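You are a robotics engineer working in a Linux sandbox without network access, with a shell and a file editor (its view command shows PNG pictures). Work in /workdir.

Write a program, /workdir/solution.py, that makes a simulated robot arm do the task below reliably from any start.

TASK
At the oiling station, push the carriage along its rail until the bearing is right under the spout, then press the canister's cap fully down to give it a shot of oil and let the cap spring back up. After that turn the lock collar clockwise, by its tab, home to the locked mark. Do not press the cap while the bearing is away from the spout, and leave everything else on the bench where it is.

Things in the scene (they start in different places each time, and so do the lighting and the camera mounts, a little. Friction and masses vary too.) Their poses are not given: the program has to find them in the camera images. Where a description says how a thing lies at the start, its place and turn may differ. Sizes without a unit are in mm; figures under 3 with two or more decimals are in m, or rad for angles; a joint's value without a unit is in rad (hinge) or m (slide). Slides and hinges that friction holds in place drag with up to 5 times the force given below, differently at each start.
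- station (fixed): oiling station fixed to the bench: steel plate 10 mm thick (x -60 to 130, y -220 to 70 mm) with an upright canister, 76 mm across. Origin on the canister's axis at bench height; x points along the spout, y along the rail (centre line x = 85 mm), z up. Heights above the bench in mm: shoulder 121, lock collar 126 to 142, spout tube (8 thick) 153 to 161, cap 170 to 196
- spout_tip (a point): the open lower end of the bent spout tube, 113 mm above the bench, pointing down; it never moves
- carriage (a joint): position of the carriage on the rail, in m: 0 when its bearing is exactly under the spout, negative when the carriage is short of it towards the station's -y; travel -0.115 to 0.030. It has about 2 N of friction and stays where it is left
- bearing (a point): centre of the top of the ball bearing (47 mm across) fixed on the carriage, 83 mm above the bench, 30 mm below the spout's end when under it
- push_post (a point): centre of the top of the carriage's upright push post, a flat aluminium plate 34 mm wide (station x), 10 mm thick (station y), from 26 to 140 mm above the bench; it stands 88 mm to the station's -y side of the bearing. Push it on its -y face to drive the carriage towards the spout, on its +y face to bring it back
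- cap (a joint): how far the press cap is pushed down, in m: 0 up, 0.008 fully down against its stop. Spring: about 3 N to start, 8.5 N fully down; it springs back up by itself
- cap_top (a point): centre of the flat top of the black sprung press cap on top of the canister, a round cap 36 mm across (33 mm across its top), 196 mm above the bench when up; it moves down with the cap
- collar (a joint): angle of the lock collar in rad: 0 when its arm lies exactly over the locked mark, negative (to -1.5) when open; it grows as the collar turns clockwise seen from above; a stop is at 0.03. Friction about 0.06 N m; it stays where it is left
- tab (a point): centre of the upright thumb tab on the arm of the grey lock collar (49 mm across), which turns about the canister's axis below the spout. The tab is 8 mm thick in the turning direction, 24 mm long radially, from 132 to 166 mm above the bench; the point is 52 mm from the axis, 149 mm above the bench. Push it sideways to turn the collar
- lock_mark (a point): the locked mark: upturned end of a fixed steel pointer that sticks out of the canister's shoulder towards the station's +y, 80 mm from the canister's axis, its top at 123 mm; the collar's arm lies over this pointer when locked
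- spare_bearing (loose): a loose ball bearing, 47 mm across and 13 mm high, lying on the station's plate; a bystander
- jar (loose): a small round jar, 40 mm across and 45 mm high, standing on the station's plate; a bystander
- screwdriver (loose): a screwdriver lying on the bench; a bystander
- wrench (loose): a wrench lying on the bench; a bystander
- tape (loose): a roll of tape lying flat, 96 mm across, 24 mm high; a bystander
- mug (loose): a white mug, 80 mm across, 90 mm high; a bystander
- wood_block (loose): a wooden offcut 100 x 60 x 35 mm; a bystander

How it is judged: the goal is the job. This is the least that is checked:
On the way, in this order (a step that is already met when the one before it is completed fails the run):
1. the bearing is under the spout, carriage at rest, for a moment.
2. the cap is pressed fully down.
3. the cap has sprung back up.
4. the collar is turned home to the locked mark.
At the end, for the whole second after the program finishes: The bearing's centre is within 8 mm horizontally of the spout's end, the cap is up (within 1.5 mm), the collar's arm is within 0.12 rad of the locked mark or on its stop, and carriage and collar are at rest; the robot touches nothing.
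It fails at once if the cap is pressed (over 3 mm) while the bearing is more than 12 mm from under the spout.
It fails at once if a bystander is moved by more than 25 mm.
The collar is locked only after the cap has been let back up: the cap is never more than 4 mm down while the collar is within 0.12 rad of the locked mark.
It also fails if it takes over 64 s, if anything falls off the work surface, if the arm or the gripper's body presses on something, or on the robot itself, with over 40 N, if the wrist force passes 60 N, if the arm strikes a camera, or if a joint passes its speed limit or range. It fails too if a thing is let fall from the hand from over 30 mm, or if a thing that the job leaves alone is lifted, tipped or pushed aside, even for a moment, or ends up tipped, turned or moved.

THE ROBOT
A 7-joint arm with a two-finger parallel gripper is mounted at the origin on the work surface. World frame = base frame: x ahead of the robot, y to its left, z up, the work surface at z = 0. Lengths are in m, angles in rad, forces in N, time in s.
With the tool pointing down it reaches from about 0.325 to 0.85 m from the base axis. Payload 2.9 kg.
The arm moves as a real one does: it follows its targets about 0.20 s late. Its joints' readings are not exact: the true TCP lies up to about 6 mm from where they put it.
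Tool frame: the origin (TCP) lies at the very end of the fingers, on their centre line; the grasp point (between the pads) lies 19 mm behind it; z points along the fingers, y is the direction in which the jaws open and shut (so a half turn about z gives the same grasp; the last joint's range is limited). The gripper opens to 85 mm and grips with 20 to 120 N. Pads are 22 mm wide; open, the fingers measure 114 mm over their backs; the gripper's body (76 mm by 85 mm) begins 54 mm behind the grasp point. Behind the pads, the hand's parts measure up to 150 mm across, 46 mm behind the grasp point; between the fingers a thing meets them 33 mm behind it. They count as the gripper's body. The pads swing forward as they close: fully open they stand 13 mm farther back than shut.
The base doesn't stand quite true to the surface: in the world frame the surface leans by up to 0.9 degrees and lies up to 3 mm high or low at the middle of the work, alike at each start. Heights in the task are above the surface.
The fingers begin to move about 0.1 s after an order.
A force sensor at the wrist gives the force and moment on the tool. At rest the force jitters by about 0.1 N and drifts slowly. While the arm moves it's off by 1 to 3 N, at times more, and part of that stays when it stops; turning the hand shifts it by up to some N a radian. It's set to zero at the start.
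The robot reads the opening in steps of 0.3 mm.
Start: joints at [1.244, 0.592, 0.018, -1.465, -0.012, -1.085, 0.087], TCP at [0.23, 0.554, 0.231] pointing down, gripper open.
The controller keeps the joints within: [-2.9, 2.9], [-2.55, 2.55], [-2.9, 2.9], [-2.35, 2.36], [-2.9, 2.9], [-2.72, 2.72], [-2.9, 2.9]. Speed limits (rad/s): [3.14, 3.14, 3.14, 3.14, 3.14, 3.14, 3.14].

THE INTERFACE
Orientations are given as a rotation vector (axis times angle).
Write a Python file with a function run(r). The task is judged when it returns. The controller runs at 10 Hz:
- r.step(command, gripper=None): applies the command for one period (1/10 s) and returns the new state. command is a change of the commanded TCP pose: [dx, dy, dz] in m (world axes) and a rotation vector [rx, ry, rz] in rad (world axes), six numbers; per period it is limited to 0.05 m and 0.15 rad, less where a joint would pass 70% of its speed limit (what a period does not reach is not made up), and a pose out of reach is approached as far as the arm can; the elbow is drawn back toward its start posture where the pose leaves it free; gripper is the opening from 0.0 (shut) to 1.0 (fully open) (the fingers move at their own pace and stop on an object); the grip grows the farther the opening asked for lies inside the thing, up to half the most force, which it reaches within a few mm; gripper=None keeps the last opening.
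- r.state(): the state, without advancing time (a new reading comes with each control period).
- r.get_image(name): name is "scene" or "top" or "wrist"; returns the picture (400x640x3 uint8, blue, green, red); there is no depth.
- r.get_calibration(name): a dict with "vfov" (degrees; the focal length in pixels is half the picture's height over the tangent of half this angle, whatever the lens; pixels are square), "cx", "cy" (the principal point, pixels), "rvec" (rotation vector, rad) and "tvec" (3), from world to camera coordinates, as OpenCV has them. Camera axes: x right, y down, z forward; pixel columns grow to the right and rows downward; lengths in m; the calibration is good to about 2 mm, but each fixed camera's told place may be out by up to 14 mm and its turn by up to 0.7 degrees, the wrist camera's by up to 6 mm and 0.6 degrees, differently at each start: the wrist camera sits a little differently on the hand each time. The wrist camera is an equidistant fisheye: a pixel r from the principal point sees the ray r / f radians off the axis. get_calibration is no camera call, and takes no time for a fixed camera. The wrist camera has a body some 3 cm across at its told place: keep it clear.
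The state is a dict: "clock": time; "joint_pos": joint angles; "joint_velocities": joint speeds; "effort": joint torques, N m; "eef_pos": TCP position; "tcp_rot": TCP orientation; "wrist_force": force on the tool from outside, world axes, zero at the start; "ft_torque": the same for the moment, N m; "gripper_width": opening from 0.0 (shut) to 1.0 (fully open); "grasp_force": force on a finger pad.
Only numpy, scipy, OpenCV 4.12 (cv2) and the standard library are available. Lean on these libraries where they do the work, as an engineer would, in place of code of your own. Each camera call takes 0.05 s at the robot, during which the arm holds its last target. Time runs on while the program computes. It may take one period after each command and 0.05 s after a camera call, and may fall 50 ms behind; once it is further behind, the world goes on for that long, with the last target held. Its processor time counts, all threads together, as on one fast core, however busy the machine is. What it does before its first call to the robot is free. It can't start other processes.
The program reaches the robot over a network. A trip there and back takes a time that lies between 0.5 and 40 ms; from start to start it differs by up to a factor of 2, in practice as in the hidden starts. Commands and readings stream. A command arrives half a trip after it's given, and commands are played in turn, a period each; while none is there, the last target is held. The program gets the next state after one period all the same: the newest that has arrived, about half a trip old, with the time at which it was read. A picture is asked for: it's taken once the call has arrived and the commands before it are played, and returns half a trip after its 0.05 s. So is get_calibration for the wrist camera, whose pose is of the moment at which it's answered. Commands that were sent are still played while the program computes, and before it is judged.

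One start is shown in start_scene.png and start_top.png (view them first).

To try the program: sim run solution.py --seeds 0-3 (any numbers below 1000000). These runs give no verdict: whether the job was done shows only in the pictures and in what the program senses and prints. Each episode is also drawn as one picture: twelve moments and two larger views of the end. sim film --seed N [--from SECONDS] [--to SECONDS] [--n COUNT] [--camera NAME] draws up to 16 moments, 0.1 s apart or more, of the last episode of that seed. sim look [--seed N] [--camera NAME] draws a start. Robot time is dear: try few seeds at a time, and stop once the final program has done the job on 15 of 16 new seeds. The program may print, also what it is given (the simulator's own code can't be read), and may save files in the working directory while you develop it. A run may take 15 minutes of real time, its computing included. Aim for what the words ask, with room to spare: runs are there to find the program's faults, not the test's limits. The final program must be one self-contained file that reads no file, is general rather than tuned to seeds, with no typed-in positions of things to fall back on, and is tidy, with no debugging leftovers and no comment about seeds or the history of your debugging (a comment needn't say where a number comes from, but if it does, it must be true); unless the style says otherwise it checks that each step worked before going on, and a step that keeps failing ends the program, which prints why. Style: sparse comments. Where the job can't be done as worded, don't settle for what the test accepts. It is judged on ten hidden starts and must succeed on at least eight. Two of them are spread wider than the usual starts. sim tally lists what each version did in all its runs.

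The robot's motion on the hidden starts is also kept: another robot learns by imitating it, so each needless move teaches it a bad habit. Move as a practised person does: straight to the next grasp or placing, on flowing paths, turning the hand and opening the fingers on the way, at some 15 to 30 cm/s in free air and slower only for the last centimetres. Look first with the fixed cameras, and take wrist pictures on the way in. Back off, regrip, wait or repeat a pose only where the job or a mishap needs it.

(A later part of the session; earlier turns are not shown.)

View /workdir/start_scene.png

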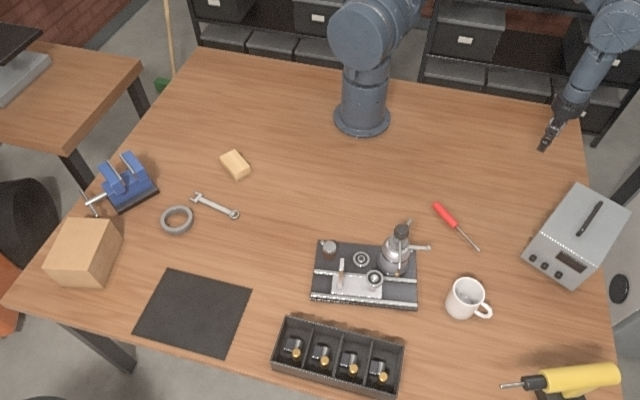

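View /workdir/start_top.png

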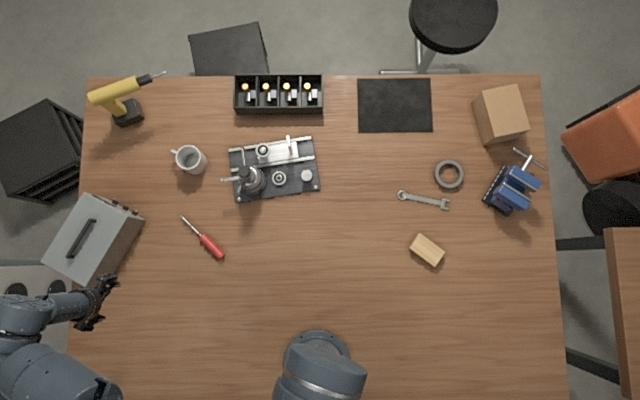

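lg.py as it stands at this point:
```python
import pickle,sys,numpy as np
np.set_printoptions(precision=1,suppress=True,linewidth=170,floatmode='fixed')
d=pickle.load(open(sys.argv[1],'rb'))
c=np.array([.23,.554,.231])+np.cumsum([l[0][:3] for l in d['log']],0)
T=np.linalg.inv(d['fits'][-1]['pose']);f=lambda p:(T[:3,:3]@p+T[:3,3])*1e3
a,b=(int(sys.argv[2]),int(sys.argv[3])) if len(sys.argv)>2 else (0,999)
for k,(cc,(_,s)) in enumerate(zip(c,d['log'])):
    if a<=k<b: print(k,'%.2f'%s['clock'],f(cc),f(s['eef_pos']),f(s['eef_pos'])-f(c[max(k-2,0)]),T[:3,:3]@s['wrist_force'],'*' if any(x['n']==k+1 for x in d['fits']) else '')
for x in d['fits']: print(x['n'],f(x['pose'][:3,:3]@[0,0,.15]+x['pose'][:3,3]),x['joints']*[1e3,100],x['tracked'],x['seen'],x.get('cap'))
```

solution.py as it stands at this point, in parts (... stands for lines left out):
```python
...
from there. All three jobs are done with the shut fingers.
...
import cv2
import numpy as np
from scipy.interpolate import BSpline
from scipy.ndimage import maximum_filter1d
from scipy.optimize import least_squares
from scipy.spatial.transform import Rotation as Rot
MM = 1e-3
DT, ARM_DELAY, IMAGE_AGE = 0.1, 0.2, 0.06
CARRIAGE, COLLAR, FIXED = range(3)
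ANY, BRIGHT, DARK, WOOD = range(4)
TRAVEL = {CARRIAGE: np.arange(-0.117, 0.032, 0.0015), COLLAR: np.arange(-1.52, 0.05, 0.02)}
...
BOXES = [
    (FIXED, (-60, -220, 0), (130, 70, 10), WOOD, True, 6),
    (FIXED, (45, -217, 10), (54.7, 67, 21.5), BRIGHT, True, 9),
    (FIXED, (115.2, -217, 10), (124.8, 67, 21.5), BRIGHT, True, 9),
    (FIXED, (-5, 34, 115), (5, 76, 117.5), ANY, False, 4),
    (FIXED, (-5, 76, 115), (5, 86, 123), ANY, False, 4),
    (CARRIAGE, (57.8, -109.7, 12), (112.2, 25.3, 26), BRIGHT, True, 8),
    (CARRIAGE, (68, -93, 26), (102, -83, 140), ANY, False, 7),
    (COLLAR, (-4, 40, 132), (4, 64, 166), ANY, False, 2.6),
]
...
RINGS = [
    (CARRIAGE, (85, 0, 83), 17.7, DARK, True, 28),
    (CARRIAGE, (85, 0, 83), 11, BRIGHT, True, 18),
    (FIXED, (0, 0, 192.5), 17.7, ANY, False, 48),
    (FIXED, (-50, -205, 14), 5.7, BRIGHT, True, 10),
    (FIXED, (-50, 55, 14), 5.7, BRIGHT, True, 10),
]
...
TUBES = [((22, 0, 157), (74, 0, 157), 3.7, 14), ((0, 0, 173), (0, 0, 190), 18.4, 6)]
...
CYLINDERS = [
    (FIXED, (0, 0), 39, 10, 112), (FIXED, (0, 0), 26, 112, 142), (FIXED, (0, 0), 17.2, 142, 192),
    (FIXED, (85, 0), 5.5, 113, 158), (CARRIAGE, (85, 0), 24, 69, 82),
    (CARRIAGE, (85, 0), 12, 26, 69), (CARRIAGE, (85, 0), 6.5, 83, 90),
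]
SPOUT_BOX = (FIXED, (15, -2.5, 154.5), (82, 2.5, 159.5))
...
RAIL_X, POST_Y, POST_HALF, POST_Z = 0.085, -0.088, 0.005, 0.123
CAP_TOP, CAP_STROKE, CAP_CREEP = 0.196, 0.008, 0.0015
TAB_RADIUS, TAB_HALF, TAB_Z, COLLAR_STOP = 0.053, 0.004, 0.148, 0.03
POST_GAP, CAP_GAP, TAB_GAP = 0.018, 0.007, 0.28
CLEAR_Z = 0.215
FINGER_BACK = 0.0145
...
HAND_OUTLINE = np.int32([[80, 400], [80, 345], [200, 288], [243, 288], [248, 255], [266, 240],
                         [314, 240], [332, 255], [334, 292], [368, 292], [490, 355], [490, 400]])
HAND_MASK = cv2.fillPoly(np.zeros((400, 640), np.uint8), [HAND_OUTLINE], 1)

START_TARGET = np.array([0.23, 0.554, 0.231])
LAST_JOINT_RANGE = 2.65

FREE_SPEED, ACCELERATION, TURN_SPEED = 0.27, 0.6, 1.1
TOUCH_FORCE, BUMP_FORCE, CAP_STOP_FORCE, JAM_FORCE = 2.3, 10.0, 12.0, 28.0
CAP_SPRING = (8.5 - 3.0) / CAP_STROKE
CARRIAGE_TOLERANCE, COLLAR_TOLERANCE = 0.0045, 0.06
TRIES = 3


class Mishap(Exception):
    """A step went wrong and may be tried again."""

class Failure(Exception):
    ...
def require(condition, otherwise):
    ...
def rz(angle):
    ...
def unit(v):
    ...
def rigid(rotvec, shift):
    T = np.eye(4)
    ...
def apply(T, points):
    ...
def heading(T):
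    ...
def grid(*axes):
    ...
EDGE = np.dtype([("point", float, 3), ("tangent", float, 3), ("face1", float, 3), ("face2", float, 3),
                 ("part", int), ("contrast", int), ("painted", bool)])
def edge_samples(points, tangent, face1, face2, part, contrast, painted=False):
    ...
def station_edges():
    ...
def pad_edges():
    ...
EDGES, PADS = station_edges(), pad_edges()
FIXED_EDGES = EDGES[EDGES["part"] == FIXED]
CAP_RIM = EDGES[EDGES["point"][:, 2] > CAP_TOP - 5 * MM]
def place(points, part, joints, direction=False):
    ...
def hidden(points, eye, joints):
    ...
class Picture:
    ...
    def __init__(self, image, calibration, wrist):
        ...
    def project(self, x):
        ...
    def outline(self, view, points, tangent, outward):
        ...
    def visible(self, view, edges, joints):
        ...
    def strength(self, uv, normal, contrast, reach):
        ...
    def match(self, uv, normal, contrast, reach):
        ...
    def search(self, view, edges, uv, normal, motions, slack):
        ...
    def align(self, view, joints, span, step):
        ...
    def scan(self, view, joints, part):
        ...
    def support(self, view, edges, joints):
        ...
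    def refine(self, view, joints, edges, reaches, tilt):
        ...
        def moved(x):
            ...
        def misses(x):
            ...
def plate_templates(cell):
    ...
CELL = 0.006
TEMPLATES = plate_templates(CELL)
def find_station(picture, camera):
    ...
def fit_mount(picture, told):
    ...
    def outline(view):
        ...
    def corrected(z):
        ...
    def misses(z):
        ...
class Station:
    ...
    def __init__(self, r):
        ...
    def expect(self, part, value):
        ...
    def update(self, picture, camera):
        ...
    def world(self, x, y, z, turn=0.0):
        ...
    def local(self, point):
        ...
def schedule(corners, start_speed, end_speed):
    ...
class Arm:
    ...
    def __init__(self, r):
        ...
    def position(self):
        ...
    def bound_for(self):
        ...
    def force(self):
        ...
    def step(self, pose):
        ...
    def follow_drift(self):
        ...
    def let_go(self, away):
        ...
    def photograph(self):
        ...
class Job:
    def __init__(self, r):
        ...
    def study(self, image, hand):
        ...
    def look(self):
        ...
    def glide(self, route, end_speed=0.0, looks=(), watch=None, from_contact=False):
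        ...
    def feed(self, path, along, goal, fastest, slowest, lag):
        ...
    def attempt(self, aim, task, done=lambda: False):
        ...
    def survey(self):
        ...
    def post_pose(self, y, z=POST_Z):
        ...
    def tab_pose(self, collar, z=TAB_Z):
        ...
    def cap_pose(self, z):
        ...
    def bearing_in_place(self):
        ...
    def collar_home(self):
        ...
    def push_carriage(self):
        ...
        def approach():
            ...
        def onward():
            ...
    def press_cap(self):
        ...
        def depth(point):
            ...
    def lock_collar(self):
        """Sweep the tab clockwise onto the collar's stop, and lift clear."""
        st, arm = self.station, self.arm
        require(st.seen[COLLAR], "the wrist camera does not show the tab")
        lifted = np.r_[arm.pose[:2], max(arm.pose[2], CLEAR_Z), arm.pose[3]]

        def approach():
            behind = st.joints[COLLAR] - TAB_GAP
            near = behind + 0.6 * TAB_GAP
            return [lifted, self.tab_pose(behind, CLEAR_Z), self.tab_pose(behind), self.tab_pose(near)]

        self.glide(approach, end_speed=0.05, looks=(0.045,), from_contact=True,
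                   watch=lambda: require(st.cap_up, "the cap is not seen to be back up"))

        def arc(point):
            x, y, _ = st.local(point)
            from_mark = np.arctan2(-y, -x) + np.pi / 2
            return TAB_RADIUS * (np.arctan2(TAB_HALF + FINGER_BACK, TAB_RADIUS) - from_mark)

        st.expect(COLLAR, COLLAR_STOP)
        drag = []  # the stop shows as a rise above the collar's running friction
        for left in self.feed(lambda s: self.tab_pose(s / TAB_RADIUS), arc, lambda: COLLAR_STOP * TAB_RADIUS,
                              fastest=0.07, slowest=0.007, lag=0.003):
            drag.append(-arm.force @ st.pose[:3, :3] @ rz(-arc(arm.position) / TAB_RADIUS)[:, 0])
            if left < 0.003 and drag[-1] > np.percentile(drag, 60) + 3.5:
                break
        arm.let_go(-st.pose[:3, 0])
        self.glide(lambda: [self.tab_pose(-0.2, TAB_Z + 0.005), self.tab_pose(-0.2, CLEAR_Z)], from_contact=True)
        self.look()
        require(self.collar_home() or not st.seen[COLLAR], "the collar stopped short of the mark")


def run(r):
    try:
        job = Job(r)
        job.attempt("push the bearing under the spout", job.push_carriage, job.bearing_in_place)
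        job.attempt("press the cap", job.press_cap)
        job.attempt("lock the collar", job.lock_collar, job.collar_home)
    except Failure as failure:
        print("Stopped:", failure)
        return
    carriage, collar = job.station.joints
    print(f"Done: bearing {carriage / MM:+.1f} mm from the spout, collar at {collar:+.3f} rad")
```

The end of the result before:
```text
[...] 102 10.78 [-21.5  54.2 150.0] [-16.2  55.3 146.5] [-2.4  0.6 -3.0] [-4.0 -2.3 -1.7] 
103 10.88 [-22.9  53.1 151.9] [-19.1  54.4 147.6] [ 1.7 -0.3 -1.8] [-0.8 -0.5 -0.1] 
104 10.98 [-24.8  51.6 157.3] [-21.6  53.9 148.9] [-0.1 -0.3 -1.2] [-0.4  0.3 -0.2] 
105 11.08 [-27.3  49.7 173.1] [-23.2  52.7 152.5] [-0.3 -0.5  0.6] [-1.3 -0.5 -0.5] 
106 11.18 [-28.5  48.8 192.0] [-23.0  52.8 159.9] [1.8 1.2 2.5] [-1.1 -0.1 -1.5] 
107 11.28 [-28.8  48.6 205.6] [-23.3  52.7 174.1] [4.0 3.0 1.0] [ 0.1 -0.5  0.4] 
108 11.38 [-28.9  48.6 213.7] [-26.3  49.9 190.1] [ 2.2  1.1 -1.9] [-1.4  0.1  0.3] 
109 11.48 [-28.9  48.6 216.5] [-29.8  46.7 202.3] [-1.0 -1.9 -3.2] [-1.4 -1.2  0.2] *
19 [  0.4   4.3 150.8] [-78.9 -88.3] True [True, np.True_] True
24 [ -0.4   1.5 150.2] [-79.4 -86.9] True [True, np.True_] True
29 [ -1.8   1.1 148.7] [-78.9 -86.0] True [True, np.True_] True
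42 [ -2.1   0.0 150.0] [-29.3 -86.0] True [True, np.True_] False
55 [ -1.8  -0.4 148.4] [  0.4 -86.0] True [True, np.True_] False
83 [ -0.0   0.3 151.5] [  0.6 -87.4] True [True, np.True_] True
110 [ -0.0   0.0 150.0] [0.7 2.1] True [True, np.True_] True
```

```bash
cd /workdir; md5sum solution.py; awk 'length>120' solution.py; sim run solution.py --seeds 200-207 | grep -v printed
```

```text
e2df69496f557090359f46270b117b67  solution.py
seed 200: ran (14.1 s, 0.07 s of it while the program computed)
  peaks (forces smoothed over 0.04 s; joint_speed as a share of its limit): {'wrist_N': 21.47, 'joint_speed': 0.4}
    Done: bearing +1.3 mm from the spout, collar at +0.001 rad
seed 201: ran (13.45 s)
  peaks (forces smoothed over 0.04 s; joint_speed as a share of its limit): {'wrist_N': 20.5, 'joint_speed': 0.4}
    Done: bearing -0.7 mm from the spout, collar at -0.020 rad
seed 202: ran (14.05 s)
  peaks (forces smoothed over 0.04 s; joint_speed as a share of its limit): {'wrist_N': 28.08, 'joint_speed': 0.38}
    Done: bearing -0.3 mm from the spout, collar at +0.000 rad
seed 203: ran (13.39 s, 0.05 s of it while the program computed)
  peaks (forces smoothed over 0.04 s; joint_speed as a share of its limit): {'wrist_N': 22.71, 'joint_speed': 0.39}
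    Done: bearing +0.2 mm from the spout, collar at +0.021 rad
seed 204: ran (14.34 s)
  peaks (forces smoothed over 0.04 s; joint_speed as a share of its limit): {'wrist_N': 18.59, 'joint_speed': 0.39}
    Done: bearing -0.0 mm from the spout, collar at +0.030 rad
seed 205: ran (14.04 s)
  peaks (forces smoothed over 0.04 s; joint_speed as a share of its limit): {'wrist_N': 19.23, 'joint_speed': 0.4}
    Done: bearing +1.3 mm from the spout, collar at -0.040 rad
seed 206: ran (14.35 s)
  peaks (forces smoothed over 0.04 s; joint_speed as a share of its limit): {'wrist_N': 18.13, 'joint_speed': 0.4}
    Done: bearing +1.8 mm from the spout, collar at -0.020 rad
seed 207: ran (13.75 s)
  peaks (forces smoothed over 0.04 s; joint_speed as a share of its limit): {'wrist_N': 25.53, 'joint_speed': 0.4}
    Done: bearing +1.0 mm from the spout, collar at +0.030 rad
seed 200 drawn, picture: /workdir/pics/film_51_200.png
seed 201 drawn, picture: /workdir/pics/film_51_201.png
seed 202 drawn, picture: /workdir/pics/film_51_202.png
seed 203 drawn, picture: /workdir/pics/film_51_203.png
seed 204 drawn, picture: /workdir/pics/film_51_204.png
seed 205 drawn, picture: /workdir/pics/film_51_205.png
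seed 206 drawn, picture: /workdir/pics/film_51_206.png
seed 207 drawn, picture: /workdir/pics/film_51_207.png
8 run
```

```bash
cd /workdir; cat solution.py rec_tail.py > dev.py; sim run dev.py --seeds 204,205,206 > o.txt; F=$(grep -o 'r_[0-9]*' o.txt | cut -c3-); for f in $F; do python3 lg.py d/r_$f.pkl | grep -v True | tail -19 | head -13; echo; done; python3 rp.py $(for f in $F; do echo $f:5,6; done) | cut -c1-7,30-140
```

View /workdir/z.png

```text
106 11.18 [-21.9  52.3 148.6] [-36.3  44.6 148.3] [-3.0 -1.6 -0.3] [-3.5  0.6  3.1] 
107 11.28 [-18.9  53.4 148.6] [-30.5  48.3 148.0] [-3.5 -1.7 -0.7] [-3.8  1.2  2.9] 
108 11.38 [-17.3  53.9 148.6] [-25.7  50.6 147.5] [-3.9 -1.7 -1.1] [-2.9  1.0  3.1] 
109 11.48 [-16.4  54.2 148.6] [-22.8  52.1 147.4] [-3.8 -1.3 -1.2] [-2.6 -1.1  2.3] 
110 11.58 [-15.9  54.3 148.6] [-21.7  52.9 147.6] [-4.4 -1.0 -1.0] [-2.5 -2.0 -2.3] 
111 11.68 [-15.7  54.4 148.6] [-21.3  53.8 148.1] [-4.9 -0.3 -0.5] [-3.3 -2.8 -1.0] 
112 11.78 [-14.9  54.5 148.6] [-19.0  54.4 147.8] [-3.1  0.1 -0.8] [-2.4 -2.2  1.9] 
113 11.88 [-14.9  54.5 148.6] [-17.3  55.0 147.0] [-1.7  0.6 -1.6] [-2.3 -0.4  3.0] 
114 11.98 [-14.9  54.5 148.6] [-16.7  54.9 145.7] [-1.8  0.4 -2.9] [-4.0  0.9  4.7] 
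115 12.08 [-14.2  54.7 148.6] [-16.6  54.9 145.3] [-1.7  0.4 -3.3] [-7.9 -0.2  2.0] 
116 12.18 [-21.6  54.7 148.6] [-16.5  55.1 145.5] [-1.6  0.6 -3.1] [-10.7  -2.6  -5.4] 
117 12.28 [-22.3  54.1 149.2] [-17.0  55.4 146.1] [-2.8  0.7 -2.5] [-2.4 -1.2 -2.6] 
118 12.38 [-23.7  53.1 151.0] [-19.7  55.5 148.1] [ 1.9  0.8 -0.5] [-0.4  0.2  0.2] 

103 10.88 [-22.8  52.0 147.3] [-37.3  43.2 146.7] [-2.4 -1.7 -0.6] [-5.1 -0.5  4.0] 
104 10.98 [-19.4  53.4 147.3] [-31.5  47.5 146.4] [-2.7 -1.6 -0.9] [-5.4  0.7  4.4] 
105 11.08 [-17.4  54.0 147.3] [-26.3  50.3 145.8] [-3.5 -1.8 -1.5] [-4.6  0.6  4.1] 
106 11.18 [-16.3  54.4 147.3] [-23.1  52.0 145.5] [-3.7 -1.4 -1.8] [-3.9 -2.4  3.4] 
107 11.28 [-15.7  54.5 147.3] [-22.0  53.1 145.5] [-4.6 -0.9 -1.8] [-3.4 -3.4 -0.8] 
108 11.38 [-15.3  54.6 147.3] [-21.6  54.1 146.0] [-5.3 -0.2 -1.3] [-4.2 -2.6 -2.1] 
109 11.48 [-14.6  54.8 147.3] [-19.6  54.6 145.8] [-3.9  0.1 -1.5] [-4.1 -2.3  1.1] 
110 11.58 [-14.6  54.8 147.3] [-17.3  54.9 145.5] [-1.9  0.3 -1.8] [-4.1 -1.1  3.2] 
111 11.68 [-14.6  54.8 147.3] [-16.4  55.1 144.2] [-1.8  0.3 -3.1] [-4.2  0.5  3.6] 
112 11.78 [-13.9  55.0 147.3] [-16.2  55.2 143.6] [-1.6  0.4 -3.8] [-8.6 -0.7  2.7] 
113 11.88 [-21.2  55.0 147.3] [-16.2  55.4 143.7] [-1.6  0.5 -3.6] [-11.1  -3.2  -4.7] 
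114 11.98 [-22.0  54.4 147.9] [-16.6  55.7 144.4] [-2.7  0.7 -2.9] [-2.9 -1.2 -2.5] 
115 12.08 [-23.4  53.3 149.7] [-19.5  55.6 146.6] [ 1.7  0.7 -0.7] [-0.9 -0.3 -0.0] 

106 11.18 [-18.8  53.8 146.9] [-32.5  47.4 147.1] [-4.0 -2.0  0.2] [-4.8  2.0  3.3] 
107 11.28 [-16.8  54.4 146.9] [-27.0  50.2 146.7] [-4.7 -2.2 -0.2] [-3.6  1.8  3.8] 
108 11.38 [-15.7  54.8 146.9] [-23.2  51.8 146.4] [-4.4 -1.9 -0.4] [-3.4  2.2  3.5] 
109 11.48 [-15.1  54.9 146.9] [-21.1  52.8 146.6] [-4.3 -1.6 -0.3] [-3.2  1.4 -0.3] 
110 11.58 [-14.7  55.0 146.9] [-20.4  53.2 146.9] [-4.7 -1.5  0.1] [-3.4  1.3 -2.7] 
111 11.68 [-14.0  55.2 146.9] [-19.0  53.9 146.8] [-3.9 -1.0 -0.1] [-3.2 -3.2  0.7] 
112 11.78 [-14.0  55.2 146.9] [-16.7  55.0 146.1] [-2.0 -0.1 -0.7] [-2.7 -1.9  2.2] 
113 11.88 [-14.0  55.2 146.9] [-16.1  55.4 144.8] [-2.1  0.2 -2.1] [-3.0  0.2  3.5] 
114 11.98 [-13.3  55.4 146.9] [-15.8  55.5 144.3] [-1.7  0.3 -2.6] [-5.0 -0.4 -0.3] 
115 12.08 [-12.6  55.5 146.9] [-15.6  55.8 145.0] [-1.6  0.6 -1.8] [-8.9 -2.1 -8.3] 
116 12.18 [-20.6  55.5 146.9] [-15.5  56.1 145.4] [-2.2  0.7 -1.5] [-12.3  -2.7 -10.0] 
117 12.28 [-21.4  55.0 147.4] [-16.0  56.5 145.9] [-3.4  0.9 -0.9] [-3.0 -1.4 -3.1] 
118 12.38 [-22.7  53.9 149.2] [-17.0  56.9 147.6] [3.6 1.4 0.7] [0.6 0.0 0.1] 

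7543 0 .0  6.7] [ -99.6 -121.0] TTTT [76 78 82] [ 96  50 266] [3.2 0.5] 0.073
7543 1   1.4  9.6] [ -99.1 -121.8] TTTT [80 76 91] [101  50 330] [ 6.0 -0.2] 0.059
7543 2 .7  9.4] [ -99.6 -120.7] TTTT [92 81 87] [105  38 313] [8.9 0.9] 0.057
7543 3   0.0 11.8] [ -34.6 -122.0] TTTF [85  0 85] [ 81   0 140] [8.9 0.9] 0.071
7543 4  -0.9 13.0] [  -1.0 -122.0] TTTF [88  0 83] [ 92   0 177] [8.9 0.9] 0.066
7543 5   0.7 10.9] [  -0.7 -122.0] TTTT [86 82 86] [ 79  45 285] [12.0  0.2] 0.061
7543 6  -2.9 11.7] [-0.0  3.0] TTTT [89 64 86] [ 83  48 173] [3.1 0.2] 0.061
8571 0   -3.8   10.8] [ -77.8 -125.2] TTTT [79 56 76] [ 94  50 171] [ 1.8 -0.0] 0.078
8571 1   -4.6    8.8] [ -76.6 -125.5] TTTT [80 50 84] [ 99  50 319] [4.2 0.0] 0.055
8571 2 .0   -2.9    7.5] [ -77.3 -126.8] TTTT [66 50 88] [107  50 300] [ 7.9 -0.1] 0.062
8571 3 .9   -2.8    8.5] [ -37.7 -126.0] TTTF [85  0 80] [ 83   0 147] [ 7.9 -0.1] 0.066
8571 4 .0   -3.3    8.5] [   0.2 -126.0] TTTF [81  0 89] [ 94   0 178] [ 7.9 -0.1] 0.07
8571 5 .9   -3.1    8.6] [   0.2 -127.0] TTTT [79 52 84] [ 77  50 288] [10.6  0.1] 0.055
8571 6 .0   -2.3    8.4] [ 1.3 -4.0] TTTT [89 43 86] [ 77  48 167] [ 2.0 -0.4] 0.063
5736 0 .9   -4.9   17.0] [-51.6   0.0] TTFT [89 54 81] [ 83  50 262] [1.4 1.0] 0.081
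5736 1   -1.4    9.9] [ -51.0 -125.6] TTTF [74 46 89] [101  50 362] [ 1.6 -0.3] 0.069
5736 2 .5   -0.4    9.1] [ -50.2 -126.0] TTTT [77 83 89] [105  12 317] [ 1.8 -0.7] 0.079
5736 3 .8    0.0    9.4] [ -30.5 -126.0] TTTF [97  0 83] [ 81   0 135] [ 1.8 -0.7] 0.085
5736 4 .5    0.3   10.1] [   1.8 -126.0] TTTF [93  0 86] [ 91   0 179] [ 1.8 -0.7] 0.083
5736 5 .7   -1.1    9.3] [   1.1 -126.0] TTTT [73 26 90] [ 83  49 291] [ 3.1 -1.5] 0.074
5736 6 .1   -1.1    9.5] [ 1.8 -2.0] TTTT [80 31 91] [ 83  45 174] [ 0.6 -0.9] 0.074
```

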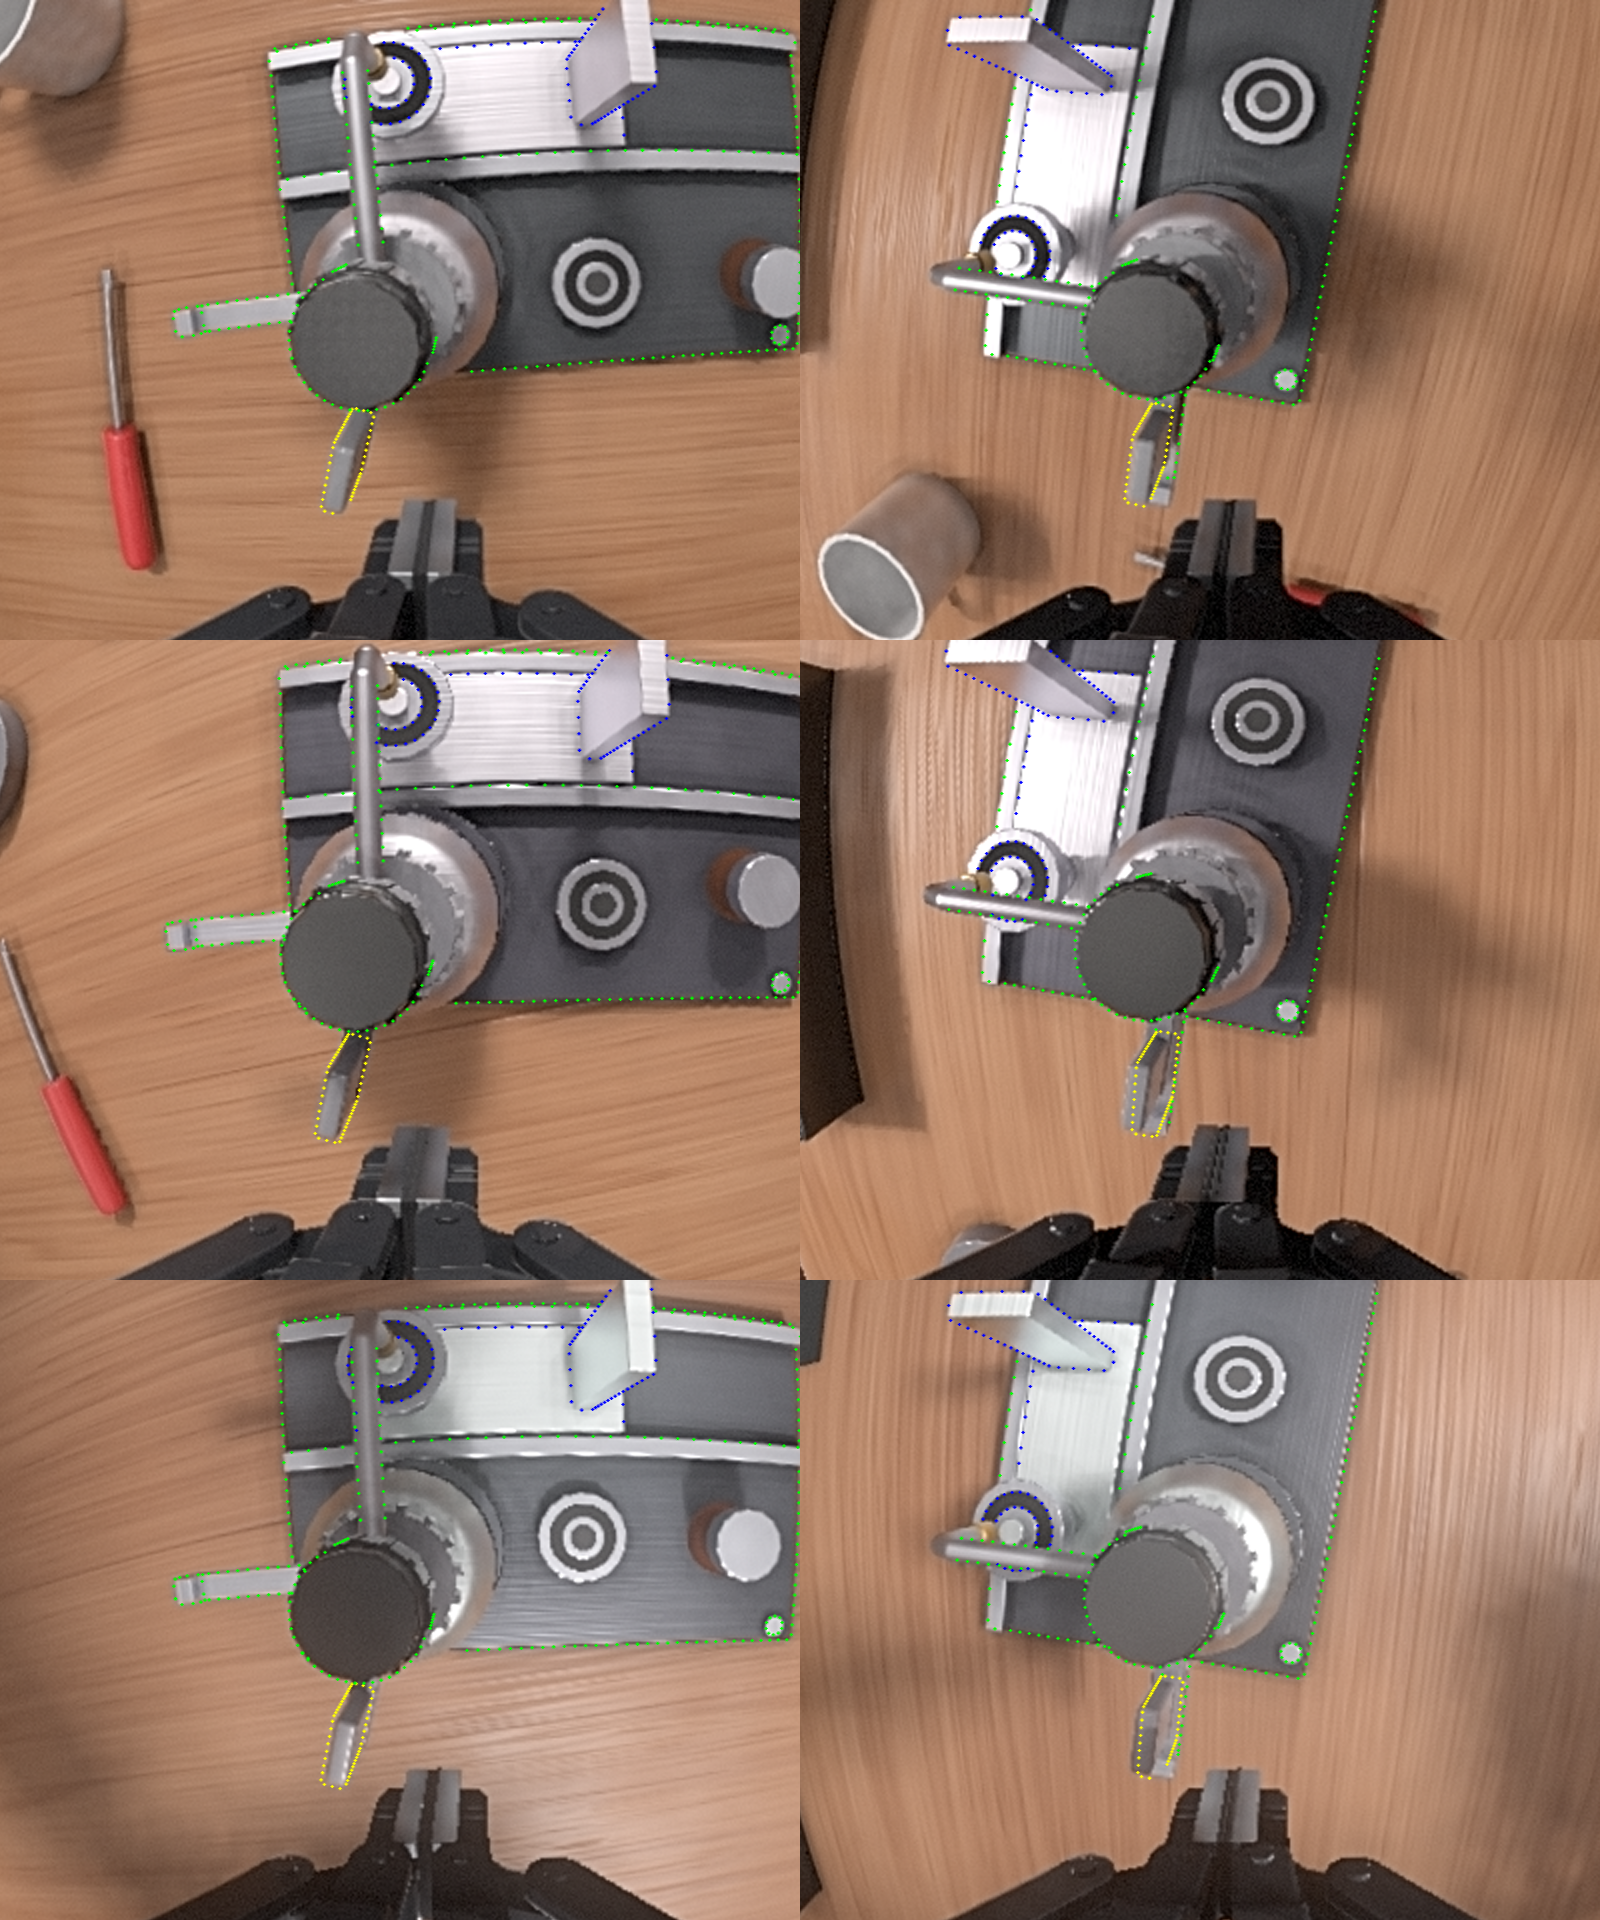

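```bash
cd /workdir; python3 - <<'E'
s=open('solution.py').read()
a='''        require(self.collar_home() or not st.seen[COLLAR], "the collar stopped short of the mark")'''
assert a in s
s=s.replace(a,'''        # The pointer's edges blur this reading, so only a clear gap overrules the stop that was felt.
        require(st.joints[COLLAR] > -2 * COLLAR_TOLERANCE, "the collar stopped short of the mark")''').replace("COLLAR_TOLERANCE = 0.0045, 0.06","COLLAR_TOLERANCE = 0.0045, 0.055")
s=s.replace('''print(f"Done: bearing {carriage / MM:+.1f} mm from the spout, collar at {collar:+.3f} rad")''','''print(f"Done: bearing {carriage / MM:+.1f} mm from the spout, collar at about {collar:+.2f} rad")''')
open('solution.py','w').write(s)
E
md5sum solution.py; sim run solution.py --seeds 300-307 | grep -v printed
```

```bash
cd /workdir; sim run solution.py --seeds 308-315 | grep -v printed; sim tally | tail -8
```

```text
404c1aac10fbe343830ea36b2b4159e5  solution.py
seed 300: ran (12.86 s)
  peaks (forces smoothed over 0.04 s; joint_speed as a share of its limit): {'wrist_N': 32.0, 'joint_speed': 0.37}
    Done: bearing +1.2 mm from the spout, collar at about +0.02 rad
seed 301: ran (13.25 s)
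  peaks (forces smoothed over 0.04 s; joint_speed as a share of its limit): {'wrist_N': 24.03, 'joint_speed': 0.39}
    Done: bearing +2.5 mm from the spout, collar at about +0.02 rad
seed 302: ran (14.09 s)
  peaks (forces smoothed over 0.04 s; joint_speed as a share of its limit): {'wrist_N': 20.29, 'joint_speed': 0.38}
    Done: bearing +0.2 mm from the spout, collar at about +0.00 rad
seed 303: ran (13.84 s)
  peaks (forces smoothed over 0.04 s; joint_speed as a share of its limit): {'wrist_N': 23.37, 'joint_speed': 0.4}
    Done: bearing +2.9 mm from the spout, collar at about +0.03 rad
seed 304: ran (13.14 s)
  peaks (forces smoothed over 0.04 s; joint_speed as a share of its limit): {'wrist_N': 24.39, 'joint_speed': 0.38}
    Done: bearing -0.1 mm from the spout, collar at about +0.02 rad
seed 305: ran (13.64 s)
  peaks (forces smoothed over 0.04 s; joint_speed as a share of its limit): {'wrist_N': 25.4, 'joint_speed': 0.39}
    Done: bearing -0.5 mm from the spout, collar at about +0.03 rad
seed 306: ran (12.65 s)
  peaks (forces smoothed over 0.04 s; joint_speed as a share of its limit): {'wrist_N': 30.89, 'joint_speed': 0.38}
    Done: bearing +0.4 mm from the spout, collar at about +0.01 rad
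seed 307: ran (14.86 s)
  peaks (forces smoothed over 0.04 s; joint_speed as a share of its limit): {'wrist_N': 18.38, 'joint_speed': 0.41}
    Done: bearing -1.3 mm from the spout, collar at about -0.04 rad
seed 300 drawn, picture: /workdir/pics/film_62_300.png
seed 301 drawn, picture: /workdir/pics/film_62_301.png
seed 302 drawn, picture: /workdir/pics/film_62_302.png
seed 303 drawn, picture: /workdir/pics/film_62_303.png
seed 304 drawn, picture: /workdir/pics/film_62_304.png
seed 305 drawn, picture: /workdir/pics/film_62_305.png
seed 306 drawn, picture: /workdir/pics/film_62_306.png
seed 307 drawn, picture: /workdir/pics/film_62_307.png
8 run
```

```text
seed 308: ran (14.09 s)
  peaks (forces smoothed over 0.04 s; joint_speed as a share of its limit): {'wrist_N': 16.91, 'joint_speed': 0.39}
    Done: bearing -0.2 mm from the spout, collar at about -0.00 rad
seed 309: ran (13.94 s)
  peaks (forces smoothed over 0.04 s; joint_speed as a share of its limit): {'wrist_N': 24.2, 'joint_speed': 0.39}
    Done: bearing -1.3 mm from the spout, collar at about +0.03 rad
seed 310: ran (14.79 s)
  peaks (forces smoothed over 0.04 s; joint_speed as a share of its limit): {'wrist_N': 19.08, 'joint_speed': 0.4}
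    Done: bearing +0.1 mm from the spout, collar at about +0.02 rad
seed 311: ran (13.55 s)
  peaks (forces smoothed over 0.04 s; joint_speed as a share of its limit): {'wrist_N': 24.16, 'joint_speed': 0.4}
    Done: bearing -0.0 mm from the spout, collar at about +0.03 rad
seed 312: ran (14.58 s)
  peaks (forces smoothed over 0.04 s; joint_speed as a share of its limit): {'wrist_N': 19.48, 'joint_speed': 0.41}
    Done: bearing +2.3 mm from the spout, collar at about +0.01 rad
seed 313: ran (14.03 s)
  peaks (forces smoothed over 0.04 s; joint_speed as a share of its limit): {'wrist_N': 20.11, 'joint_speed': 0.4}
    Done: bearing -0.9 mm from the spout, collar at about -0.02 rad
seed 314: ran (14.49 s)
  peaks (forces smoothed over 0.04 s; joint_speed as a share of its limit): {'wrist_N': 19.85, 'joint_speed': 0.39}
    Done: bearing +0.4 mm from the spout, collar at about +0.01 rad
seed 315: ran (13.24 s)
  peaks (forces smoothed over 0.04 s; joint_speed as a share of its limit): {'wrist_N': 26.36, 'joint_speed': 0.39}
    Done: bearing +3.5 mm from the spout, collar at about +0.02 rad
seed 308 drawn, picture: /workdir/pics/film_70_308.png
seed 309 drawn, picture: /workdir/pics/film_70_309.png
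seed 310 drawn, picture: /workdir/pics/film_70_310.png
seed 311 drawn, picture: /workdir/pics/film_70_311.png
seed 312 drawn, picture: /workdir/pics/film_70_312.png
seed 313 drawn, picture: /workdir/pics/film_70_313.png
seed 314 drawn, picture: /workdir/pics/film_70_314.png
seed 315 drawn, picture: /workdir/pics/film_70_315.png
8 run
version 7, dev.py: 1 runs, on seeds 11; peak wrist force 32 N, highest fall 0 mm, largest shift of a thing to be left alone 0 mm
version 8, dev.py: 1 runs, on seeds 11; peak wrist force 25 N, highest fall 0 mm, largest shift of a thing to be left alone 0 mm
version 9, solution.py: 8 runs, on seeds 100-107; peak wrist force 48 N, highest fall 0 mm, largest shift of a thing to be left alone 0 mm
version 10, dev.py: 2 runs, on seeds 100,104; peak wrist force 48 N, highest fall 0 mm, largest shift of a thing to be left alone 0 mm
version 11, dev.py: 4 runs, on seeds 9,100,104,107; peak wrist force 37 N, highest fall 0 mm, largest shift of a thing to be left alone 0 mm
version 12, dev.py: 5 runs, on seeds 101,104,204-206; peak wrist force 32 N, highest fall 0 mm, largest shift of a thing to be left alone 0 mm
version 13, solution.py: 8 runs, on seeds 200-207; peak wrist force 28 N, highest fall 0 mm, largest shift of a thing to be left alone 0 mm
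version 14, solution.py as it stands: 16 runs, on seeds 300-315; peak wrist force 32 N, highest fall 0 mm, largest shift of a thing to be left alone 0 mm
```

```bash
cd /workdir; python3 - <<'E'
import cv2,glob,numpy as np
F=sorted(glob.glob('pics/film_62_*')+glob.glob('pics/film_70_*'))
T=[cv2.resize(cv2.imread(f)[735:955,170:390],None,fx=2,fy=2,interpolation=cv2.INTER_CUBIC) for f in F]
cv2.imwrite('z.png',np.vstack([np.hstack(T[i:i+4]) for i in range(0,16,4)]))
E
sim tally | head -7; md5sum solution.py; grep -n "print\|seed\|open(" solution.py; wc -l solution.py
```

View /workdir/z.png

View /workdir/pics/film_70_315.png

```text
versions 1-2: 13 runs
version 3, dev.py: 1 runs, on seeds 1; peak wrist force 51 N, highest fall 0 mm, largest shift of a thing to be left alone 0 mm
version 4, dev.py: 3 runs, on seeds 1-3; peak wrist force 27 N, highest fall 0 mm, largest shift of a thing to be left alone 0 mm
version 5, dev.py: 4 runs, on seeds 4-7; peak wrist force 37 N, highest fall 0 mm, largest shift of a thing to be left alone 0 mm
version 6, dev.py: 4 runs, on seeds 6,8-10; peak wrist force 31 N, highest fall 0 mm, largest shift of a thing to be left alone 0 mm
version 7, dev.py: 1 runs, on seeds 11; peak wrist force 32 N, highest fall 0 mm, largest shift of a thing to be left alone 0 mm
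version 8, dev.py: 1 runs, on seeds 11; peak wrist force 25 N, highest fall 0 mm, largest shift of a thing to be left alone 0 mm
404c1aac10fbe343830ea36b2b4159e5  solution.py
577:                print(f"While trying to {aim}: {mishap}")
724:        print("Stopped:", failure)
727:    print(f"Done: bearing {carriage / MM:+.1f} mm from the spout, collar at about {collar:+.2f} rad")
727 solution.py
```

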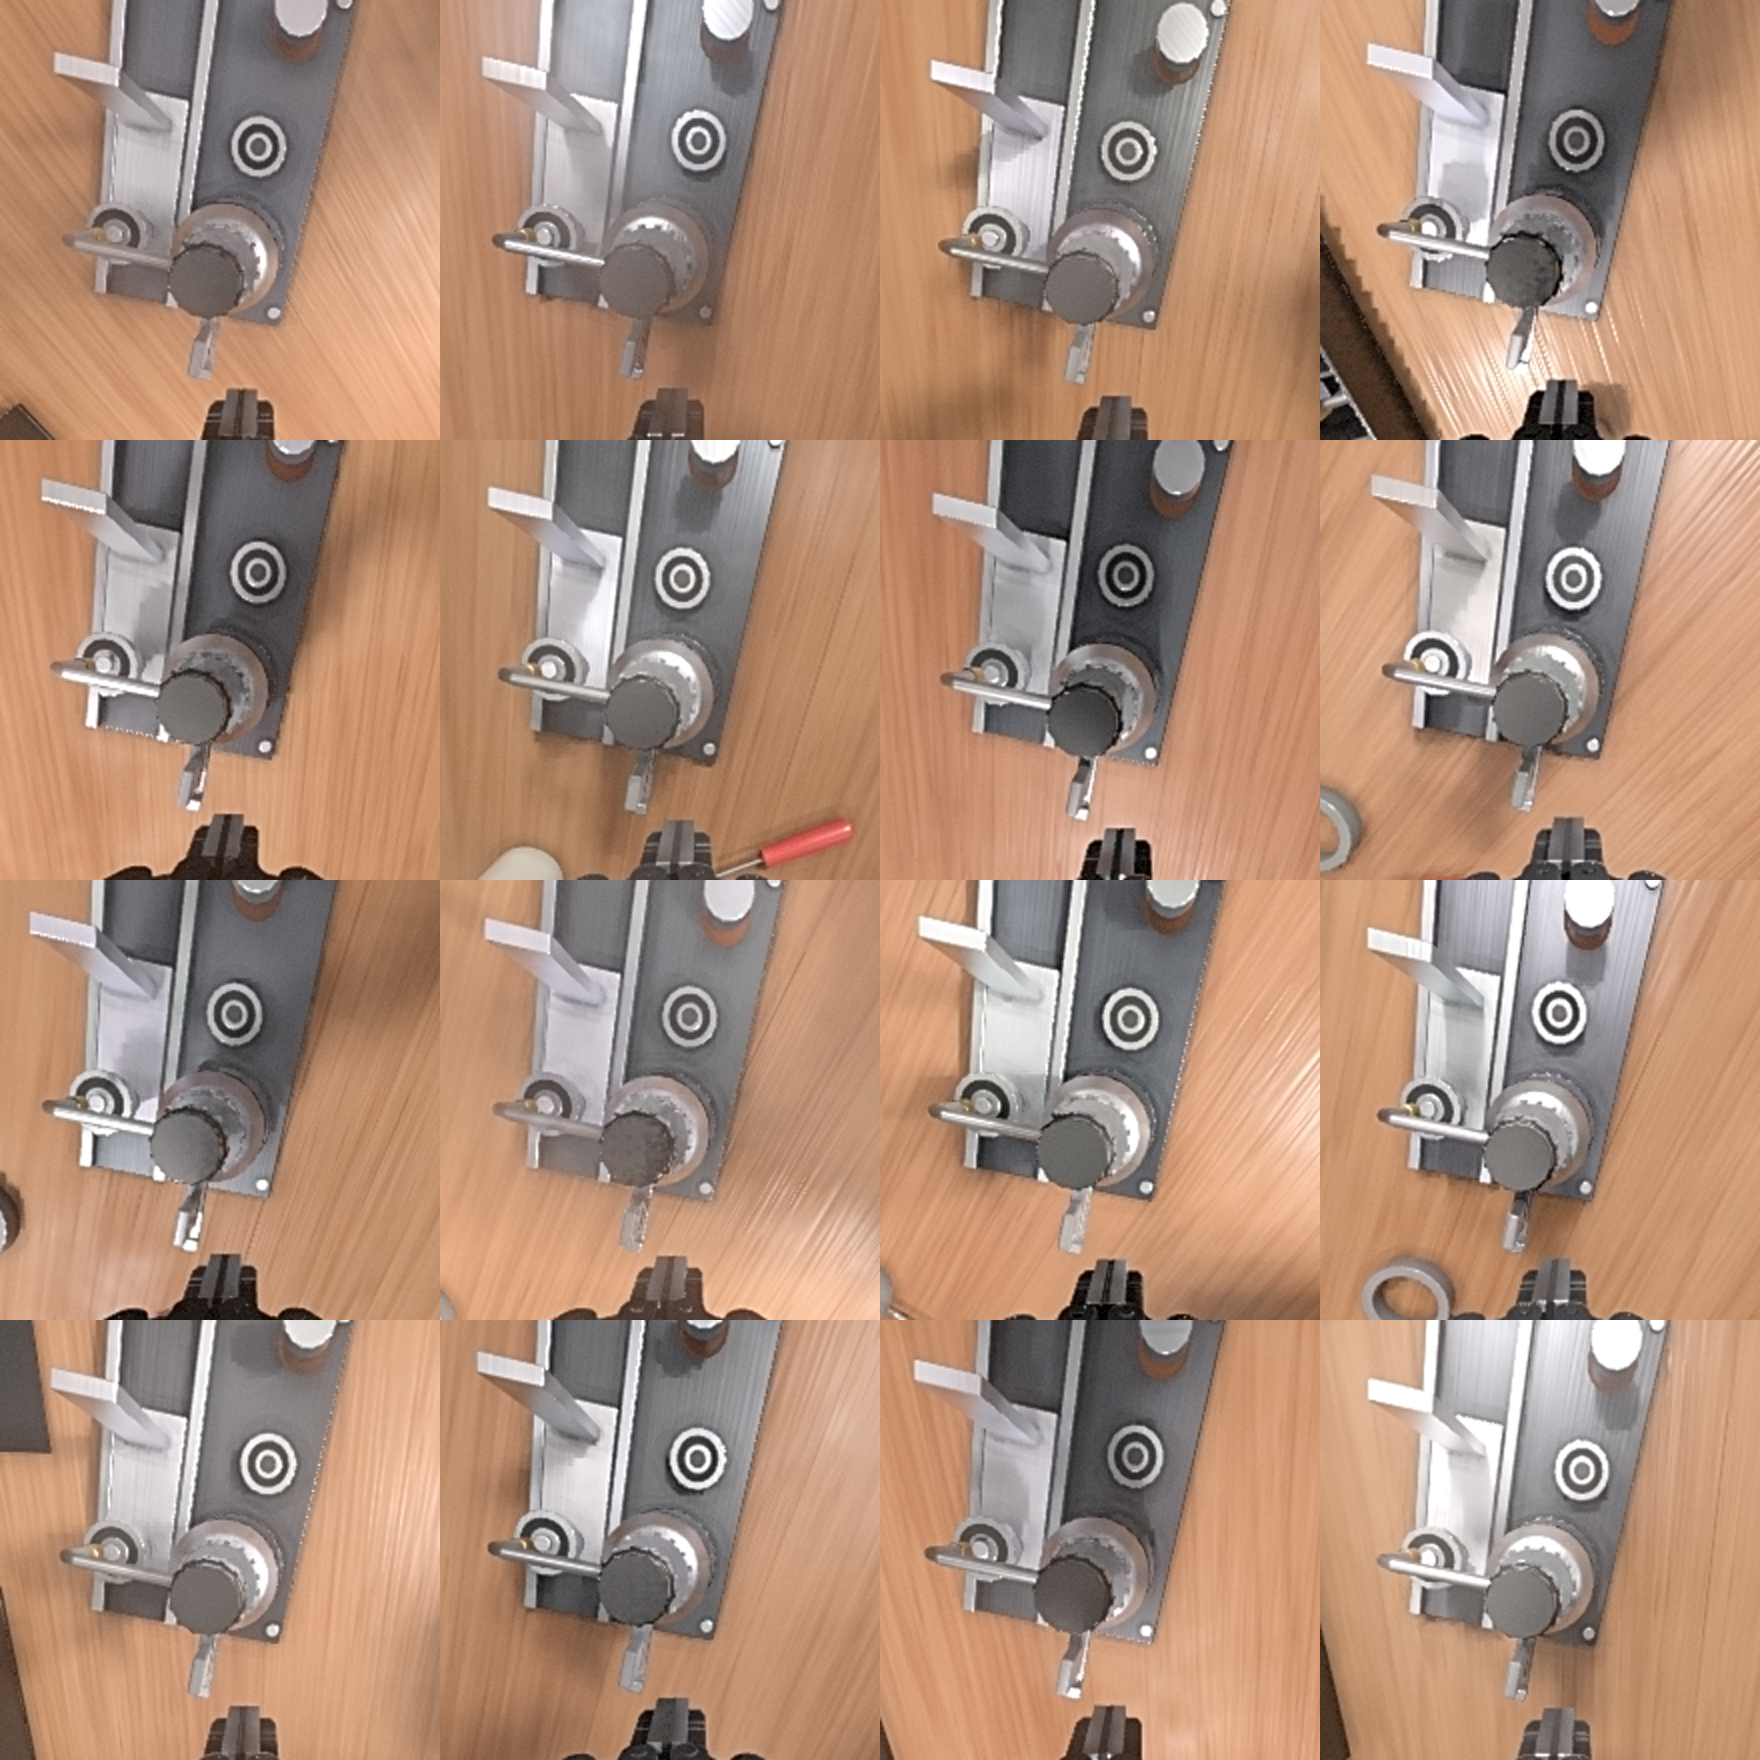

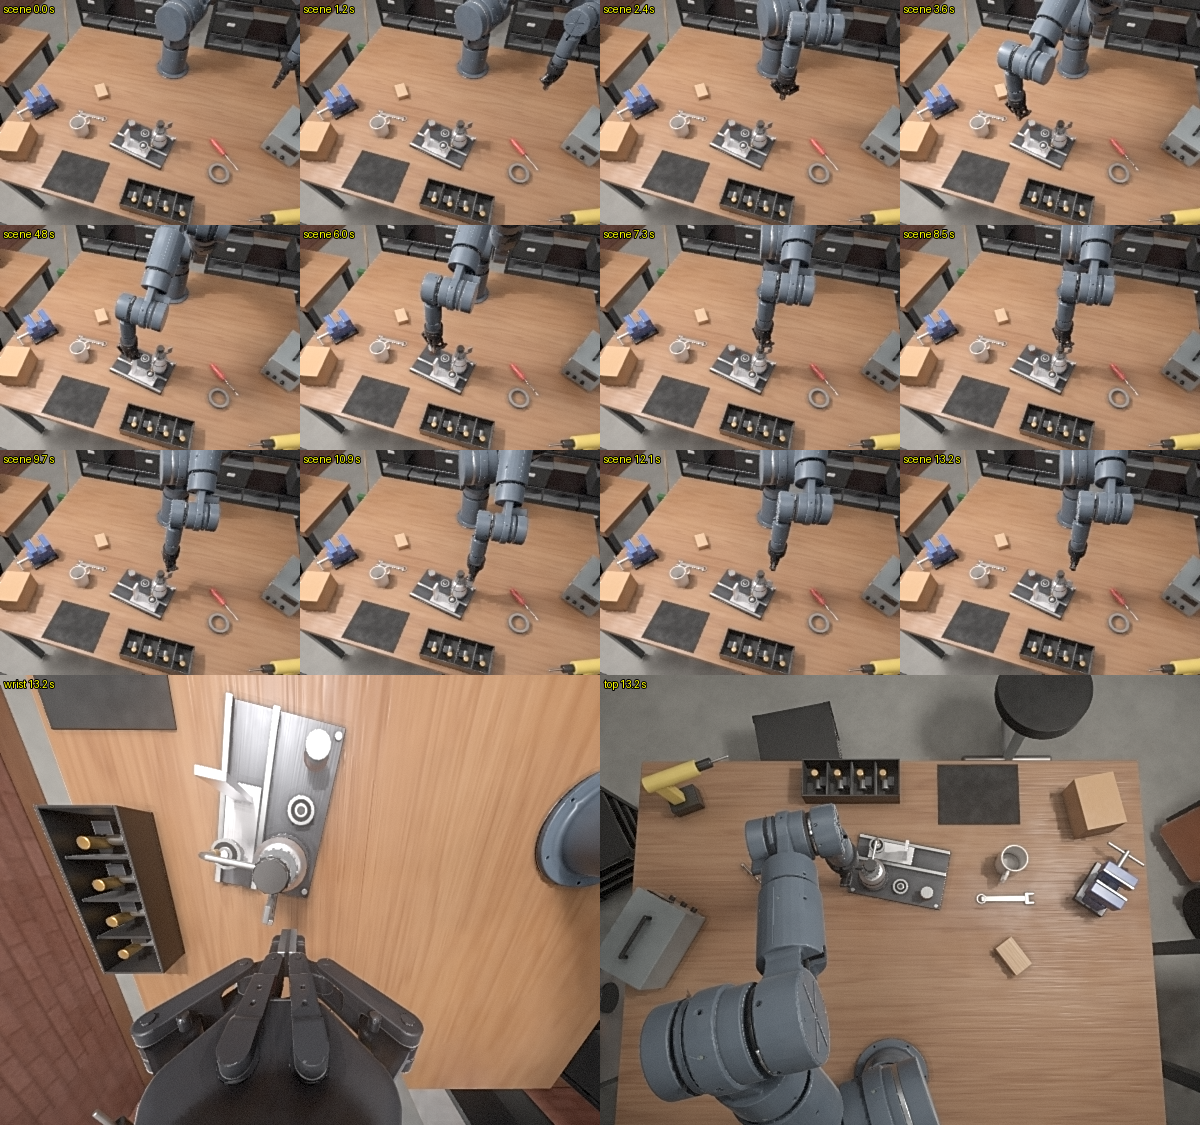

